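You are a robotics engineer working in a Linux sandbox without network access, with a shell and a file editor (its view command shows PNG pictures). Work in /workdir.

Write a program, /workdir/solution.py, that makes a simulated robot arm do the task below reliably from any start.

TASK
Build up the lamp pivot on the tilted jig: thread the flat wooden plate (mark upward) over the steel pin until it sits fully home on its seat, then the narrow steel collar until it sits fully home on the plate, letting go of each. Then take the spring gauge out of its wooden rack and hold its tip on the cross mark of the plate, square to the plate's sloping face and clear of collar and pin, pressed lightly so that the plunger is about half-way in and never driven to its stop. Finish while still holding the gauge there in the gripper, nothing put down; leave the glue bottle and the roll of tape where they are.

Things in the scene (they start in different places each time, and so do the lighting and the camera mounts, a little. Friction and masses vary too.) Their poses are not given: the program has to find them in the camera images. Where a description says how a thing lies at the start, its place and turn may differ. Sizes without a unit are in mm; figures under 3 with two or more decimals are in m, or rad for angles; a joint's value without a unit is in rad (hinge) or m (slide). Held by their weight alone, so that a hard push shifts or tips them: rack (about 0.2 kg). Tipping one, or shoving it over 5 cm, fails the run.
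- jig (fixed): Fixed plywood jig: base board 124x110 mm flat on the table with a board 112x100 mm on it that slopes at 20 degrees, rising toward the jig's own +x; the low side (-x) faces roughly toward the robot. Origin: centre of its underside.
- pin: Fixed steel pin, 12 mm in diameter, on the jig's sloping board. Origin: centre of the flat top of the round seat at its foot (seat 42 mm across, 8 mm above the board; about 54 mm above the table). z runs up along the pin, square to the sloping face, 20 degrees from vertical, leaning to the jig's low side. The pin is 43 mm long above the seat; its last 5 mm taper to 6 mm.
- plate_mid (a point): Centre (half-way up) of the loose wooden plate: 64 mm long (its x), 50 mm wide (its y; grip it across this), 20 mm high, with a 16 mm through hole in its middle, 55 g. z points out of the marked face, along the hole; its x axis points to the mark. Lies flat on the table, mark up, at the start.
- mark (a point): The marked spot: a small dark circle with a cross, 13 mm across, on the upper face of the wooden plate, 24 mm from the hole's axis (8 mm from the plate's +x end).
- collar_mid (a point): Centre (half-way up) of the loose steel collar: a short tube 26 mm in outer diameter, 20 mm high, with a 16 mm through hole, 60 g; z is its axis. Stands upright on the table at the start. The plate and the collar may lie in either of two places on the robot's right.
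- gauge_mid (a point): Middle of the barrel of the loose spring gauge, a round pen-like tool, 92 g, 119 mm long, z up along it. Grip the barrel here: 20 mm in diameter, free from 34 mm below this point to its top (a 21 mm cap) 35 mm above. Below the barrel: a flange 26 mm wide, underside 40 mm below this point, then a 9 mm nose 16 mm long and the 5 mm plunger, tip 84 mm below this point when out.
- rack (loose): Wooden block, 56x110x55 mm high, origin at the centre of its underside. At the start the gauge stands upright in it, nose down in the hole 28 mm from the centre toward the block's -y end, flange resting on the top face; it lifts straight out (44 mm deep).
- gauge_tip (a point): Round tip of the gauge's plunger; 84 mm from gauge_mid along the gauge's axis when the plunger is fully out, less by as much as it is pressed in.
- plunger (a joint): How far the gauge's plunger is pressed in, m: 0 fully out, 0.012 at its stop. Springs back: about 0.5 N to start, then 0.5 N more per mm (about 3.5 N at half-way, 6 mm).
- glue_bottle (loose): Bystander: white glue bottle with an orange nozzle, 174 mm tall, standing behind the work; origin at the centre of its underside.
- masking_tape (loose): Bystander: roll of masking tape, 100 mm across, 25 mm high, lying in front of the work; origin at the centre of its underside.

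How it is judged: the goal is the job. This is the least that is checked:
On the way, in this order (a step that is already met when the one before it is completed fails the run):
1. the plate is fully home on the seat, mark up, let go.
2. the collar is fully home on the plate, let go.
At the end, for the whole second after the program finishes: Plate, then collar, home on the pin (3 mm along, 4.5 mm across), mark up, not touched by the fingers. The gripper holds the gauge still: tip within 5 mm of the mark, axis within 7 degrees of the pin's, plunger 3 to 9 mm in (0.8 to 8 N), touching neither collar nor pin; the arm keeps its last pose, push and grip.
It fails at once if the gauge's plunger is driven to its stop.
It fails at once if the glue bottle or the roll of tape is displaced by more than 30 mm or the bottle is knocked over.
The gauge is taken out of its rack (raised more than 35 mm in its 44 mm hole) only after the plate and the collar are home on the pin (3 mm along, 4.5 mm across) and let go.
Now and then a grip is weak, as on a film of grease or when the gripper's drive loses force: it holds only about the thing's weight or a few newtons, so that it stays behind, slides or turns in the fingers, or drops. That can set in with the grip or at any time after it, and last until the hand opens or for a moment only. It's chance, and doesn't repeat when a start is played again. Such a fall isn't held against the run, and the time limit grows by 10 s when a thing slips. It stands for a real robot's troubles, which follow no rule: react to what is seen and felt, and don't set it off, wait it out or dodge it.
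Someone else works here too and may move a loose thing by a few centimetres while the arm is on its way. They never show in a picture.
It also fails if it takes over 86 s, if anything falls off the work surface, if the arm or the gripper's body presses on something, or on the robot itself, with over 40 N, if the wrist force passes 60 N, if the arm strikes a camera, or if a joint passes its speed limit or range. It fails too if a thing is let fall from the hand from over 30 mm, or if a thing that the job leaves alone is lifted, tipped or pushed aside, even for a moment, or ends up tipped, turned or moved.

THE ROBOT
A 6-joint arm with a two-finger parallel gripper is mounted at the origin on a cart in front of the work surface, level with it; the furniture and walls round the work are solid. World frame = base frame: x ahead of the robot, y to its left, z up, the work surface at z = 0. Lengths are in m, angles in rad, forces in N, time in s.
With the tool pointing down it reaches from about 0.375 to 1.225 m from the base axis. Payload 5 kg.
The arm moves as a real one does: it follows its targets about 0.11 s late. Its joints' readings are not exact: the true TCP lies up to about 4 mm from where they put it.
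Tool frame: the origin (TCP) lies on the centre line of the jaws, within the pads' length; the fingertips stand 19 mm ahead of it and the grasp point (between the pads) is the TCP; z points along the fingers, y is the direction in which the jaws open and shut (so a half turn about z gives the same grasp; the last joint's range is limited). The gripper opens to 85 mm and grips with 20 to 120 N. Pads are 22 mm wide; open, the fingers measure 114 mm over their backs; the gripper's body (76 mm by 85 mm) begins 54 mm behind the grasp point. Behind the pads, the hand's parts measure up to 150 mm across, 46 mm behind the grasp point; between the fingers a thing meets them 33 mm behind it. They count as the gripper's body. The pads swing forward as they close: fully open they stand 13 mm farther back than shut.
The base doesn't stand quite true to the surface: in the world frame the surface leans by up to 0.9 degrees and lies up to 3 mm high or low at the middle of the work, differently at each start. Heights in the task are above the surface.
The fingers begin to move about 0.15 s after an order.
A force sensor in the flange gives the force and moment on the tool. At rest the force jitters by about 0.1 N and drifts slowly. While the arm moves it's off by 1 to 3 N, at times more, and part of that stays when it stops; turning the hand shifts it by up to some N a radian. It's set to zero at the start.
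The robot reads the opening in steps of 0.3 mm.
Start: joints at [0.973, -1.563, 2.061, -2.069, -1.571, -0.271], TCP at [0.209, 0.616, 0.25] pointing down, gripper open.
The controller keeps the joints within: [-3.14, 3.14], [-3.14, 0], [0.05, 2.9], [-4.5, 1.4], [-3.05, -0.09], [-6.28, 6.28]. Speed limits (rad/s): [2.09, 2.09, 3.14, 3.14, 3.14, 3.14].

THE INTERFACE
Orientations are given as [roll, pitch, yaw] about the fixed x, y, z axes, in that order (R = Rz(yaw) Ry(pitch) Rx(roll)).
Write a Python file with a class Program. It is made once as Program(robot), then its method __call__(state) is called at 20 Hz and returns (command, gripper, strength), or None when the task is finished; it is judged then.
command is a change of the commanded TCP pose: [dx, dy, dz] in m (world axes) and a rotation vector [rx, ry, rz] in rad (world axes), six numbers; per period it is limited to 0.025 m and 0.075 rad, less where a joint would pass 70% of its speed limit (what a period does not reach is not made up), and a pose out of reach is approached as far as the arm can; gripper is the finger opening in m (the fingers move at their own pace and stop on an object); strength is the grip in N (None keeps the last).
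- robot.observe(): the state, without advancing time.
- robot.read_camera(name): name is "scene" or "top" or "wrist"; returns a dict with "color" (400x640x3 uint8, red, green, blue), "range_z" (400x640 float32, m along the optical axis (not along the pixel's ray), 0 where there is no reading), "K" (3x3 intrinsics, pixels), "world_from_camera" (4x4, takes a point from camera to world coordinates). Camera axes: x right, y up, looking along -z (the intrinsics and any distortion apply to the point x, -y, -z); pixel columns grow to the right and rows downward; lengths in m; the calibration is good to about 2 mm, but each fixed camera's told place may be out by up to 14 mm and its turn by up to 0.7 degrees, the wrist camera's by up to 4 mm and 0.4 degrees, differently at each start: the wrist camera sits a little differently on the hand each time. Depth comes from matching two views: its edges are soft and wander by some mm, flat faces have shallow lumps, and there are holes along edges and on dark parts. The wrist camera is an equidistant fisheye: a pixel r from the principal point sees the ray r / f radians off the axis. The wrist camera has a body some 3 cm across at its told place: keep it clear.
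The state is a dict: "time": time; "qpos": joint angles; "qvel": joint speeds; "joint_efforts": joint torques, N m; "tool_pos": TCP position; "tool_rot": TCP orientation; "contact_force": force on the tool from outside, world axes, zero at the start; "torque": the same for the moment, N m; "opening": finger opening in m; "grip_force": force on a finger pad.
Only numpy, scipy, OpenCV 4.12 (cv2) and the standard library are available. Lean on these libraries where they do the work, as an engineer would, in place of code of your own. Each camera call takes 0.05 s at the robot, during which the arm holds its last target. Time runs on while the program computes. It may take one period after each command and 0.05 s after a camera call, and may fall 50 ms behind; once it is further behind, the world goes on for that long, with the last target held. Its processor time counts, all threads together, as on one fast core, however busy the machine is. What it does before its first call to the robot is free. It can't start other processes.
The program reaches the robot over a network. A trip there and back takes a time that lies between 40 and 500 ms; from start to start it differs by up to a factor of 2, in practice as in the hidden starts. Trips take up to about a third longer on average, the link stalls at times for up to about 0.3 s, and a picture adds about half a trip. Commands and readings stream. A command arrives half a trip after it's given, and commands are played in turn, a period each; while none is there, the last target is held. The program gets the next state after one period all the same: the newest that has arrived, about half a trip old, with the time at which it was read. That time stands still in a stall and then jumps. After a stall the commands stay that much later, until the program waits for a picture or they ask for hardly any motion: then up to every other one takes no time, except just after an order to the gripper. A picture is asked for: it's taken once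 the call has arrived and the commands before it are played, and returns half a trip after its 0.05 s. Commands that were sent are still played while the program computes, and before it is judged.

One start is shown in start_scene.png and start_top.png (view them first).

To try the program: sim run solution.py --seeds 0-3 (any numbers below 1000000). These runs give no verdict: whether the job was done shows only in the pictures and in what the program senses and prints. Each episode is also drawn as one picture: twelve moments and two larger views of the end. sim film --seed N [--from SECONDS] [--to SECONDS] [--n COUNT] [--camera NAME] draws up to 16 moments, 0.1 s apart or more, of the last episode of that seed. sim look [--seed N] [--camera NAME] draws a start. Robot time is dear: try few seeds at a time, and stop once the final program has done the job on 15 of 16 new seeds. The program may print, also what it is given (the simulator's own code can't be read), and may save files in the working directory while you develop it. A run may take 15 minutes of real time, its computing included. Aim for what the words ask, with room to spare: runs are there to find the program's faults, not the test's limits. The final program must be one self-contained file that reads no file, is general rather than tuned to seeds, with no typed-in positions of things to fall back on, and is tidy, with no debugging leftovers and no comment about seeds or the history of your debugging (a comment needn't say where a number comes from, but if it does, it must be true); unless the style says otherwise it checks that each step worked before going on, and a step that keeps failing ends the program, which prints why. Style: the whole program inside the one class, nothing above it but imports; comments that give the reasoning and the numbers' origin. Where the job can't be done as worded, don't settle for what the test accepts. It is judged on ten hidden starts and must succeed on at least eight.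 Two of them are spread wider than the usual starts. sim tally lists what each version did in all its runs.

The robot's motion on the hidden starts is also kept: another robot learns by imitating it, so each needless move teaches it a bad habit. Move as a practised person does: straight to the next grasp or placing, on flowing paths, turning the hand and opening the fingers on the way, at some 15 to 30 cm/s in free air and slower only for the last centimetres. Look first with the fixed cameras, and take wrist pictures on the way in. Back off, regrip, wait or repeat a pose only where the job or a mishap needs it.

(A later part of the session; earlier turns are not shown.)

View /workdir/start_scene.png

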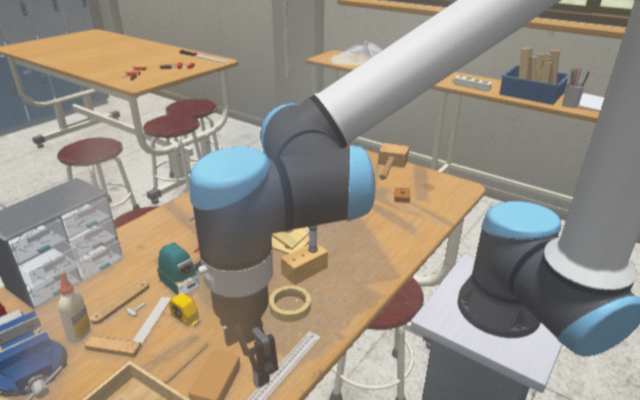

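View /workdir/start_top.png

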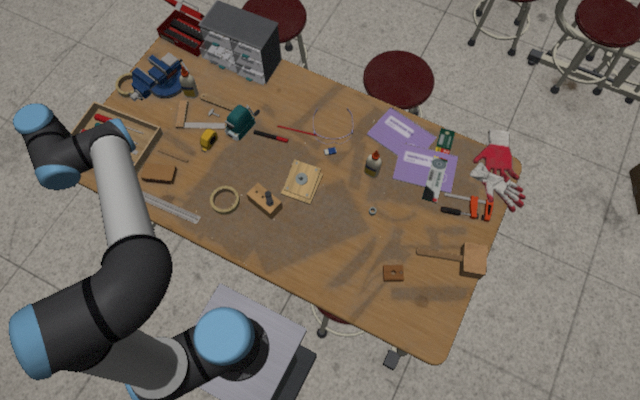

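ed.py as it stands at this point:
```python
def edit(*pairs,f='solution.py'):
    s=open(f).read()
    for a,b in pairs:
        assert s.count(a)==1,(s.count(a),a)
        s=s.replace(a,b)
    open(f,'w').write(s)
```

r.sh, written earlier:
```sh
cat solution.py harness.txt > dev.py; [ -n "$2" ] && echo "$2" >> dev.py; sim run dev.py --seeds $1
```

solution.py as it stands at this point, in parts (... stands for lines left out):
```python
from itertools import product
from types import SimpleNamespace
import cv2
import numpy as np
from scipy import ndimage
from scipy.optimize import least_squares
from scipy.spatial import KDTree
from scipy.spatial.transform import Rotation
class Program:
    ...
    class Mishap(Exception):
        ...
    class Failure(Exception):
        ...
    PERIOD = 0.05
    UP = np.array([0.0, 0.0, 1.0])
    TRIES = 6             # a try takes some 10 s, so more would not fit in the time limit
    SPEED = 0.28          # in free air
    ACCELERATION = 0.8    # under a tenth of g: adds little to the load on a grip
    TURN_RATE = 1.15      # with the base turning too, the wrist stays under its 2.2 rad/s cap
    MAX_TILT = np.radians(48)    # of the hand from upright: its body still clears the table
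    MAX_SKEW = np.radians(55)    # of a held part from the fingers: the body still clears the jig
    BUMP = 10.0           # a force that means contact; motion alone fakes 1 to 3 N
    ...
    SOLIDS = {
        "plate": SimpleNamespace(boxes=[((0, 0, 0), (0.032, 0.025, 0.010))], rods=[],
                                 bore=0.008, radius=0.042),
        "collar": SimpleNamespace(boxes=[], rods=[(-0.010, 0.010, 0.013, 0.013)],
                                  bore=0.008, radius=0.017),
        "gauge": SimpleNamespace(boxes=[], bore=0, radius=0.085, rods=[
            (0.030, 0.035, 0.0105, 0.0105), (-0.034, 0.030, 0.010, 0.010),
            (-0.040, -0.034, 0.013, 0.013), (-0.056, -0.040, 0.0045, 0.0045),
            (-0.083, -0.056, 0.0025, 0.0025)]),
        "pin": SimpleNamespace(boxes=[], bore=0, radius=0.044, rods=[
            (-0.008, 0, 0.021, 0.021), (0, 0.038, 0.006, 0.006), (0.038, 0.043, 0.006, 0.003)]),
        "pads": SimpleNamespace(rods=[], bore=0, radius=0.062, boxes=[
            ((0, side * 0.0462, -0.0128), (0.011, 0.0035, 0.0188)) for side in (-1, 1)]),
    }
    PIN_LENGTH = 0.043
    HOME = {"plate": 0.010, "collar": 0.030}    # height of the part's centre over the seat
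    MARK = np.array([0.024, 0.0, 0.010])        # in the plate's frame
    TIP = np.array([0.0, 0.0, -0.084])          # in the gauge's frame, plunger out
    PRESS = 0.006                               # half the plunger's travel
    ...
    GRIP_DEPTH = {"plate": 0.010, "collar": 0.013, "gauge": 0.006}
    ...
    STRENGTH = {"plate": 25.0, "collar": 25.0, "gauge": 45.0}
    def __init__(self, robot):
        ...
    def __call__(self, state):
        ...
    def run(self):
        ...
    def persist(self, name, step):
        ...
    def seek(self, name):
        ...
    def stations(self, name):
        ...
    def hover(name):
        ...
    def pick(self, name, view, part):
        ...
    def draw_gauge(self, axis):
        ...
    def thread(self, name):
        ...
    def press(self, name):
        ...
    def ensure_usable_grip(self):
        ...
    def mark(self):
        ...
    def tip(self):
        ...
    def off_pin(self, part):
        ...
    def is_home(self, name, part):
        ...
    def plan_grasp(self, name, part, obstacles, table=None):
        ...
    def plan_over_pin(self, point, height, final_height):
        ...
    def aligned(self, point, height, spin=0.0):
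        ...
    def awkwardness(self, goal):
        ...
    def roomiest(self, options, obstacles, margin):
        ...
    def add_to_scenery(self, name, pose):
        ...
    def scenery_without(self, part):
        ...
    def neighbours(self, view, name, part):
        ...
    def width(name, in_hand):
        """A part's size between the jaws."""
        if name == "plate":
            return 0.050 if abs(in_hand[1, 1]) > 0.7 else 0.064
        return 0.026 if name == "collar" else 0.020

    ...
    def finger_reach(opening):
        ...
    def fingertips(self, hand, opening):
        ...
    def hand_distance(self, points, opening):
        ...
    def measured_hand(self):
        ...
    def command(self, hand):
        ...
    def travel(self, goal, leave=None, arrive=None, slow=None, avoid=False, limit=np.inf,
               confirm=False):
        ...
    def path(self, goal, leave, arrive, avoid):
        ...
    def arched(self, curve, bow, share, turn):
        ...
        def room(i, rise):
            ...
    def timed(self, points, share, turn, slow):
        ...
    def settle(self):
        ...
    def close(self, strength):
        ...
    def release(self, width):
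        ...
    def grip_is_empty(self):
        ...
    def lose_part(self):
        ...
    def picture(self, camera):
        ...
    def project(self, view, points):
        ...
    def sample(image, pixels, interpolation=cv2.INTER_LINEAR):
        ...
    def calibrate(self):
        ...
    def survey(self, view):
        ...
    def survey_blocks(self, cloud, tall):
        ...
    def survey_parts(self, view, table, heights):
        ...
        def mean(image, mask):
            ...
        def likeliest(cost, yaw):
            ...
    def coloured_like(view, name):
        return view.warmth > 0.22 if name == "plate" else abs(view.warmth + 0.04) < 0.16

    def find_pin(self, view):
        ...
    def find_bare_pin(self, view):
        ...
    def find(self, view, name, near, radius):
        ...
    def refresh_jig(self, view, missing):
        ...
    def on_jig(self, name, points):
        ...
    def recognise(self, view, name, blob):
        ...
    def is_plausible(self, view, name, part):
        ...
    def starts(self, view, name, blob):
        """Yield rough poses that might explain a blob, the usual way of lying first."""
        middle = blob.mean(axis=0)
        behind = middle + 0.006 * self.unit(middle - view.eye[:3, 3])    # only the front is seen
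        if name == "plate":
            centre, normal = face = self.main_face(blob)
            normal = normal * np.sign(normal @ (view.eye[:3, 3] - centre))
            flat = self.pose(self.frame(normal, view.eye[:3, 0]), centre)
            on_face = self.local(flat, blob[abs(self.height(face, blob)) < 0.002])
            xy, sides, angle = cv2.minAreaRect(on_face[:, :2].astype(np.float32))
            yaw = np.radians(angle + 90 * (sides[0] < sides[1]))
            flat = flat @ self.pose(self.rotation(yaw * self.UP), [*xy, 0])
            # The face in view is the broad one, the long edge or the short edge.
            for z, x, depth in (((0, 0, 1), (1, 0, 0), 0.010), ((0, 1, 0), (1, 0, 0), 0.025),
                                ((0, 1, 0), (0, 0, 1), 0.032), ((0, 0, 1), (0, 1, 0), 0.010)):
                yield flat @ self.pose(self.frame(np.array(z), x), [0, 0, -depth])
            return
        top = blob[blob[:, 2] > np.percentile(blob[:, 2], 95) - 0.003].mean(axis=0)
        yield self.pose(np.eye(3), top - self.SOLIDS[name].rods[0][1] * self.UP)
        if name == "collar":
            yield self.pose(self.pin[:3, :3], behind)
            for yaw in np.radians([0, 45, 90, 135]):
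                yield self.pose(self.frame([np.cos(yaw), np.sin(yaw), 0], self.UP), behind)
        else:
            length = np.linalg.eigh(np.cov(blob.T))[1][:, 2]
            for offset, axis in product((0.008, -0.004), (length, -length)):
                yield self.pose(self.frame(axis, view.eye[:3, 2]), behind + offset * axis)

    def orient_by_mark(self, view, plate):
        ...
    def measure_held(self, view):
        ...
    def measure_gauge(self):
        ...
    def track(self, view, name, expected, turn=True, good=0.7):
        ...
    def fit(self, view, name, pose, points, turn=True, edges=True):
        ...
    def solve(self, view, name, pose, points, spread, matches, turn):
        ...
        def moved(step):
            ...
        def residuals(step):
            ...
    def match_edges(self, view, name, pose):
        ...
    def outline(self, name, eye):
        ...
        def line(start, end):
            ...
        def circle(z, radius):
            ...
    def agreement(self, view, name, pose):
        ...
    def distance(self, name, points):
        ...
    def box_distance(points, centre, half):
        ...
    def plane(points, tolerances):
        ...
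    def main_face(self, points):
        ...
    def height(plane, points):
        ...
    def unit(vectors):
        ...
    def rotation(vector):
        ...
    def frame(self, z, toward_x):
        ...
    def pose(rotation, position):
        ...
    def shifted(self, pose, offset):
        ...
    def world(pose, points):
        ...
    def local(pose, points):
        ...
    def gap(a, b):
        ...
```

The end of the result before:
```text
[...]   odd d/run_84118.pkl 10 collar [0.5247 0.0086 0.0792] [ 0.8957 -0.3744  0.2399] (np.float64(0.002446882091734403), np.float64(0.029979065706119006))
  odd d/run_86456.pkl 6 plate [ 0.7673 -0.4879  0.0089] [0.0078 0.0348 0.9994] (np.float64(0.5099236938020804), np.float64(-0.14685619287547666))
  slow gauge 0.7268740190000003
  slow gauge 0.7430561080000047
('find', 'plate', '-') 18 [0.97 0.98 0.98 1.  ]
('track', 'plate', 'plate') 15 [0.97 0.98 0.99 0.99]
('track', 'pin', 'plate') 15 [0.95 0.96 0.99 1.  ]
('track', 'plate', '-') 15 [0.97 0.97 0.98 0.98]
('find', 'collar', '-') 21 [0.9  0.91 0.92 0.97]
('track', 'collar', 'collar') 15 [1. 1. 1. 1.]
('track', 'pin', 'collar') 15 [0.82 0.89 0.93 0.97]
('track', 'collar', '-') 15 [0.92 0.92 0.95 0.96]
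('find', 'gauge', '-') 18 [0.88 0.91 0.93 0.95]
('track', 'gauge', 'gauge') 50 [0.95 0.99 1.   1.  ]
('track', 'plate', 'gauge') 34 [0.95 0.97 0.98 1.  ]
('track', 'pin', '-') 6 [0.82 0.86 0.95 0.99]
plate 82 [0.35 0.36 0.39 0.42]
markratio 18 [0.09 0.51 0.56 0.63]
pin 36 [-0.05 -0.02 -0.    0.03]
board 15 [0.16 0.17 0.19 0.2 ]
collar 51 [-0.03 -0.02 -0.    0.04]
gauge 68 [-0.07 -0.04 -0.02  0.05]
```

```bash
cd /workdir; python3 - <<'E'
from ed import edit
edit(("""        return view.warmth > 0.22 if name == "plate" else abs(view.warmth + 0.04) < 0.16""","""        low, high = (0.18, 0.55) if name == "plate" else (-0.20, 0.12)
        return (view.warmth > low) & (view.warmth < high)"""),
("""        if name == "plate":
            centre, normal = face = self.main_face(blob)""","""        if name == "collar" and self.off_pin(self.pose(np.eye(3), middle))[0] < 0.012:
            yield self.shifted(self.pin, self.HOME[name] * self.pin[:3, 2])
        if name == "plate":
            centre, normal = face = self.main_face(blob)"""))
E
sed -i 's/good=0.9[56]/good=0.93/' solution.py
sh r.sh 15-18 "VERB=0;INJECT=drops(dict(plate=.085,collar=.08,gauge=.10))"
```

```text
seed 15: ran (52.27 s, 2.13 s of it while the program computed)
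  peaks (forces smoothed over 0.04 s; joint_speed as a share of its limit): {'wrist_N': 8.25, 'joint_speed': 0.65}
  printed:
    id 19195
      INJECT plate 7.8417
      8.6 #3 track plate NONE
      8.6 #3 track plate NONE
    8.6 s: the plate is not seen between the fingers.
      8.68 weak True 0.0 [557.5 -54.8 142.4]
      9.06 weak False 0.0 [557.7 -54.3 144.9]
    9.2 s: the plate slipped out of the fingers.
      9.8 #4 find plate hand [ -26.5 -123.   117.4] [ -7.   18.9 -53.6] pin [ -88.7 -102.9  -15.1] [19.7 -0.3]
      11.1 #5 find plate hand [-1.1  0.3 65.6] [  0.1  -0.3 -57.3] pin [ -88.7 -103.2  -14.8] [19.5 -0.5]
      INJECT collar 19.4917
      19.79 weak True 0.0 [578.3 -93.3 124.1]
    20.2 s: the collar is not seen between the fingers.
      19.98 weak False 0.0 [566.8 -54.7 140.8]
    20.5 s: the collar slipped out of the fingers.
      20.7 #10 find collar hand [ -21.9 -209.5   78.9] [ 56.1  -0.6 -11.7] pin [-159.5 -144.4   12.1] [-28.1  48.6]
      22.6 #11 find collar hand [  0.2 -21.   73.2] [ 41.3  -4.7 -39.5] pin [-175.  -156.9   17.7] [-32.1  45.9]
      23.4 #12 find collar hand [ 1.4 -0.2 68.4] [ 40.5  -0.2 -40.6] pin [-175.  -157.1   17.4] [-32.1  45.9]
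      27.4 #13 track pin NONE
      33.06 weak True 10.0 [477.4 147.6 101.3]
      33.89 weak False 25.1 [477.6 147.3 163.1]
      34.20 weak True 13.3 [477.5 147.4 151.3]
      34.85 weak False 13.0 [477.4 147.5 123.5]
    35.7 s: the grip on the gauge was weak, so it was put back.
      36.1 #18 track plate NONE
      36.1 #18 find gauge hand [ 0.4 -1.1 75.3] [ -0.1  -0.2 -57.3] pin [-135.5  122.2   93.2] [19.5 -0.5]
      INJECT gauge 39.5167
      39.82 weak True 0.0 [516.1  42.8 185.6]
      40.37 weak False 0.0 [541.3 -23.7 190. ]
    40.6 s: the gauge slipped out of the fingers.
      40.9 #20 find gauge hand [153.  -13.4 181.9] [ 7.9 52.7 21. ] pin [-16.3 131.1 -41.2] [51.9 12.9]
      43.9 #21 find gauge hand [ 4.6 -1.1 88.3] [ 40.6   0.7 -40.5] pin [-14.8 130.6 -41.5] [52.  12.3]
    Tip 1.1 mm from the mark, 0.3 deg off square, plunger 5.6 mm in.
    Done: plate and collar are home and the gauge is held on the mark.
    pics 24 path 4.55
seed 16: ran (49.98 s, 2.4 s of it while the program computed)
  peaks (forces smoothed over 0.04 s; joint_speed as a share of its limit): {'wrist_N': 8.02, 'joint_speed': 0.47}; upsets: ['plate was moved 20 mm at 3.2 s']
  printed:
    id 15447
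      INJECT plate 6.3667
      7.0 #3 track plate NONE
      7.0 #3 track plate NONE
    7.0 s: the plate is not seen between the fingers.
      6.78 weak True 0.0 [578.9 -51.7 137. ]
      7.35 weak False 0.0 [592.4 -27.1 143.9]
    7.7 s: the plate slipped out of the fingers.
      7.8 #4 find plate hand [  8.4 -70.9 118.7] [ -6.5  18.9 -53.7] pin [-49.7 -88.2 -28. ] [19.7 -0. ]
      9.3 #5 find plate hand [-1.   0.1 64.2] [  0.2   0.1 -57.3] pin [-48.3 -89.  -28.2] [19.7  0.2]
      INJECT collar 19.0333
      19.33 weak True 2.8 [577.9 -24.8 139. ]
      19.7 #9 track collar NONE
      19.7 #9 track collar NONE
    19.7 s: the collar is not seen between the fingers.
      19.92 weak False 0.0 [579.1  20.8 142.2]
    20.2 s: the collar slipped out of the fingers.
      20.4 #10 find collar hand [ -66.  -165.6   73. ] [-46.   33.    9.2] pin [-170.1  -79.5   23.9] [ 29.3 -48.4]
      22.7 #11 find collar hand [ 4.6 -3.9 73.8] [ 39.5  -1.6 -41.5] pin [-174.4  -81.    19.2] [-30.   47.5]
      23.4 #12 find collar hand [ 1.7 -0.2 67.9] [-40.9   0.   40.1] pin [-174.5  -81.2   19. ] [ 30.2 -47.6]
      27.4 #13 track pin NONE
      27.9 #14 track pin NONE
      INJECT gauge 35.2167
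      35.62 weak True 0.0 [565.9 124.  192.4]
    36.3 s: the gauge is not seen between the fingers.
      35.96 weak False 0.0 [577.3  78.4 197.5]
    36.6 s: the gauge slipped out of the fingers.
      36.8 #20 find gauge NONE
      38.1 #21 find gauge hand [-124.   -18.   185.8] [ 20.  -53.6   2.5] pin [-26.3 124.1 -38.8] [ 50.3 -18.7]
      41.5 #22 find gauge hand [-8.1  2.9 93.5] [-43.4   0.3 -37.4] pin [-28.3 123.6 -39.5] [ 50.7 -18. ]
    Tip 0.2 mm from the mark, 0.2 deg off square, plunger 5.5 mm in.
    Done: plate and collar are home and the gauge is held on the mark.
    pics 25 path 4.09
seed 17: ran (62.15 s, 3.2 s of it while the program computed)
  peaks (forces smoothed over 0.04 s; joint_speed as a share of its limit): {'wrist_N': 7.62, 'joint_speed': 0.45}
  printed:
    id 50204
      INJECT plate 7.575
      8.2 #3 track plate NONE
      8.2 #3 track plate NONE
    8.2 s: the plate is not seen between the fingers.
      8.31 weak True 0.0 [586.3 -58.8 131. ]
    8.9 s: the plate is not seen between the fingers.
      8.68 weak False 0.0 [586.4 -58.8 140.6]
    9.3 s: the plate slipped out of the fingers.
      9.5 #5 find plate hand [  -1.7 -148.2   75.7] [ -5.4 -19.1  53.8] pin [-164.9   -6.8   13.5] [-19.9   1.3]
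      11.2 #6 find plate hand [-4.4  1.5 66.5] [-40.4  -0.1  40.7] pin [-164.9   -5.4   13.5] [-19.7   1.3]
    16.5 s: the plate was set down for a better grip.
      16.8 #7 find plate hand [-1.5 -0.5 69.7] [-39.9   0.1  41.1] pin [-179.2 -300.1   36.2] [-24.8 -51. ]
      19.6 #8 find plate hand [ 1.1  1.1 61.9] [-40.9  -0.4 -40.2] pin [-177.9 -301.7   38.2] [-25.2 -50.8]
      30.66 weak True 10.4 [ 624.2 -233.5   26.9]
      INJECT collar 31.1
      31.8 #12 track collar NONE
      31.8 #12 track collar NONE
    31.8 s: the collar is not seen between the fingers.
      32.07 weak False 0.0 [610.7 -37.8 142.2]
    32.4 s: the collar slipped out of the fingers.
      32.6 #13 track plate NONE
      32.6 #13 find collar NONE
      34.0 #14 track plate NONE
      34.0 #14 find collar NONE
      35.3 #15 find collar hand [ 74.4 -99.7 189.3] [ -1.   -0.2 -57.3] pin [-111.6 -140.6   -4.7] [19.7 -1.1]
      36.7 #16 track plate NONE
      36.7 #16 find collar hand [-2.  -0.3 68.9] [ -0.   -0.  -57.3] pin [-111.7 -142.7   -5. ] [19.7 -1.1]
      INJECT gauge 46.1583
      46.52 weak True 0.0 [572.6  40.8 196.4]
    47.0 s: the gauge is not seen between the fingers.
      46.73 weak False 0.0 [580.5  -7.1 193.5]
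    47.1 s: the gauge slipped out of the fingers.
      47.7 #22 track plate NONE
      47.7 #22 find gauge NONE
      48.9 #23 track plate NONE
      48.9 #23 find gauge NONE
      50.7 #24 find gauge hand [  45.7 -217.8  188.1] [-44.6  35.9   2.1] pin [-274.8 -138.8   53.7] [ 31.6 -45.7]
      52.9 #25 track plate NONE
      52.9 #25 find gauge hand [-10.8  -0.9  85.4] [-41.1  -0.1 -39.9] pin [-270.3 -145.7   52.9] [ 31.2 -45.8]
      53.7 #26 track plate NONE
      53.7 #26 find gauge hand [-6.2 -0.  89.8] [-40.4  -0.2 -40.6] pin [-270.1 -146.    52.8] [ 31.1 -45.9]
      58.5 #27 track plate NONE
      58.5 #27 track plate NONE
      58.5 #27 track plate NONE
      58.5 #27 track plate NONE
      58.5 #27 track plate NONE
      58.5 #27 track plate NONE
    Tip 0.3 mm from the mark, 0.0 deg off square, plunger 6.7 mm in.
    Done: plate and collar are home and the gauge is held on the mark.
    pics 29 path 5.52
seed 18: ran (51.8 s, 2.06 s of it while the program computed)
  peaks (forces smoothed over 0.04 s; joint_speed as a share of its limit): {'wrist_N': 8.0, 'joint_speed': 0.56}; upsets: ['plate was moved 35 mm at 3.7 s']
  printed:
    id 94466
      6.7 #3 find plate hand [ 0.2 -0.6 63.4] [  0.3   0.2 -57.3] pin [  18.4 -122.1  -50.7] [19.5 -0.5]
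      INJECT plate 8.8667
      9.18 weak True 0.0 [ 455.1 -142.1  114.7]
      9.78 weak False 0.0 [442.1 -88.7 129.1]
    10.1 s: the plate slipped out of the fingers.
      10.3 #4 find plate hand [-33.6  69.5 104.1] [ 15.9  13.1 -53.5] pin [-51.  -75.8 -22.3] [ 18.6 -15.7]
      12.4 #5 find plate hand [-0.9  1.7 63.1] [  0.2  -0.  -57.3] pin [-51.1 -76.1 -22. ] [ 18.5 -15.5]
      INJECT collar 22.575
      22.88 weak True 0.0 [ 496.5 -138.7  173.1]
      23.42 weak False 0.0 [429.9 -52.4 134.1]
    23.7 s: the collar slipped out of the fingers.
      23.9 #9 track plate NONE
      23.9 #9 find collar hand [ 36.  117.2 120.9] [54.9 16.5 -0.5] pin [ -41.9 -109.6  -30. ] [ 42.5 -38.4]
      25.8 #10 track plate NONE
      25.8 #10 find collar hand [ 2.9 -0.9 59.8] [  2.2 -57.1  -4.4] pin [ -34.5 -113.3  -25.5] [40.9 38.2]
      28.6 #11 track plate NONE
      28.6 #11 find collar hand [ 3.4  3.9 69.3] [-38.7  -3.9  42.1] pin [ -38.9 -110.6  -28.4] [42.3 35.6]
      30.24 weak True 14.3 [ 408.4 -176.6   26.8]
      32.5 #12 track pin NONE
      33.0 #13 track pin NONE
      34.92 weak False 13.9 [473.6 -70.8 100.9]
      INJECT gauge 40.6917
      40.99 weak True 0.0 [453.1   3.7 193.2]
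    41.3 s: the gauge is not seen between the fingers.
      41.15 weak False 0.0 [445.  -25.9 194.1]
    41.6 s: the gauge slipped out of the fingers.
      41.8 #19 track plate NONE
      41.8 #19 find gauge hand [ 22.1 183.2 125.8] [57.3  1.   0.2] pin [-178.9   19.6   19. ] [ -7.3 -56.8]
      44.0 #20 find gauge hand [ 7.6 -2.2 83.2] [ 40.1   1.  -40.9] pin [-183.    13.5   19.8] [ -8.1 -56.7]
      48.1 #21 track plate NONE
      48.1 #21 track plate NONE
      48.1 #21 track plate NONE
      48.1 #21 track plate NONE
      48.1 #21 track plate NONE
      48.1 #21 track plate NONE
      48.1 #21 track plate NONE
    Tip 1.1 mm from the mark, 0.3 deg off square, plunger 6.0 mm in.
    Done: plate and collar are home and the gauge is held on the mark.
    pics 23 path 4.24
seed 15 drawn, picture: /workdir/pics/film_35_15.png
seed 16 drawn, picture: /workdir/pics/film_35_16.png
seed 17 drawn, picture: /workdir/pics/film_35_17.png
seed 18 drawn, picture: /workdir/pics/film_35_18.png
4 run
```

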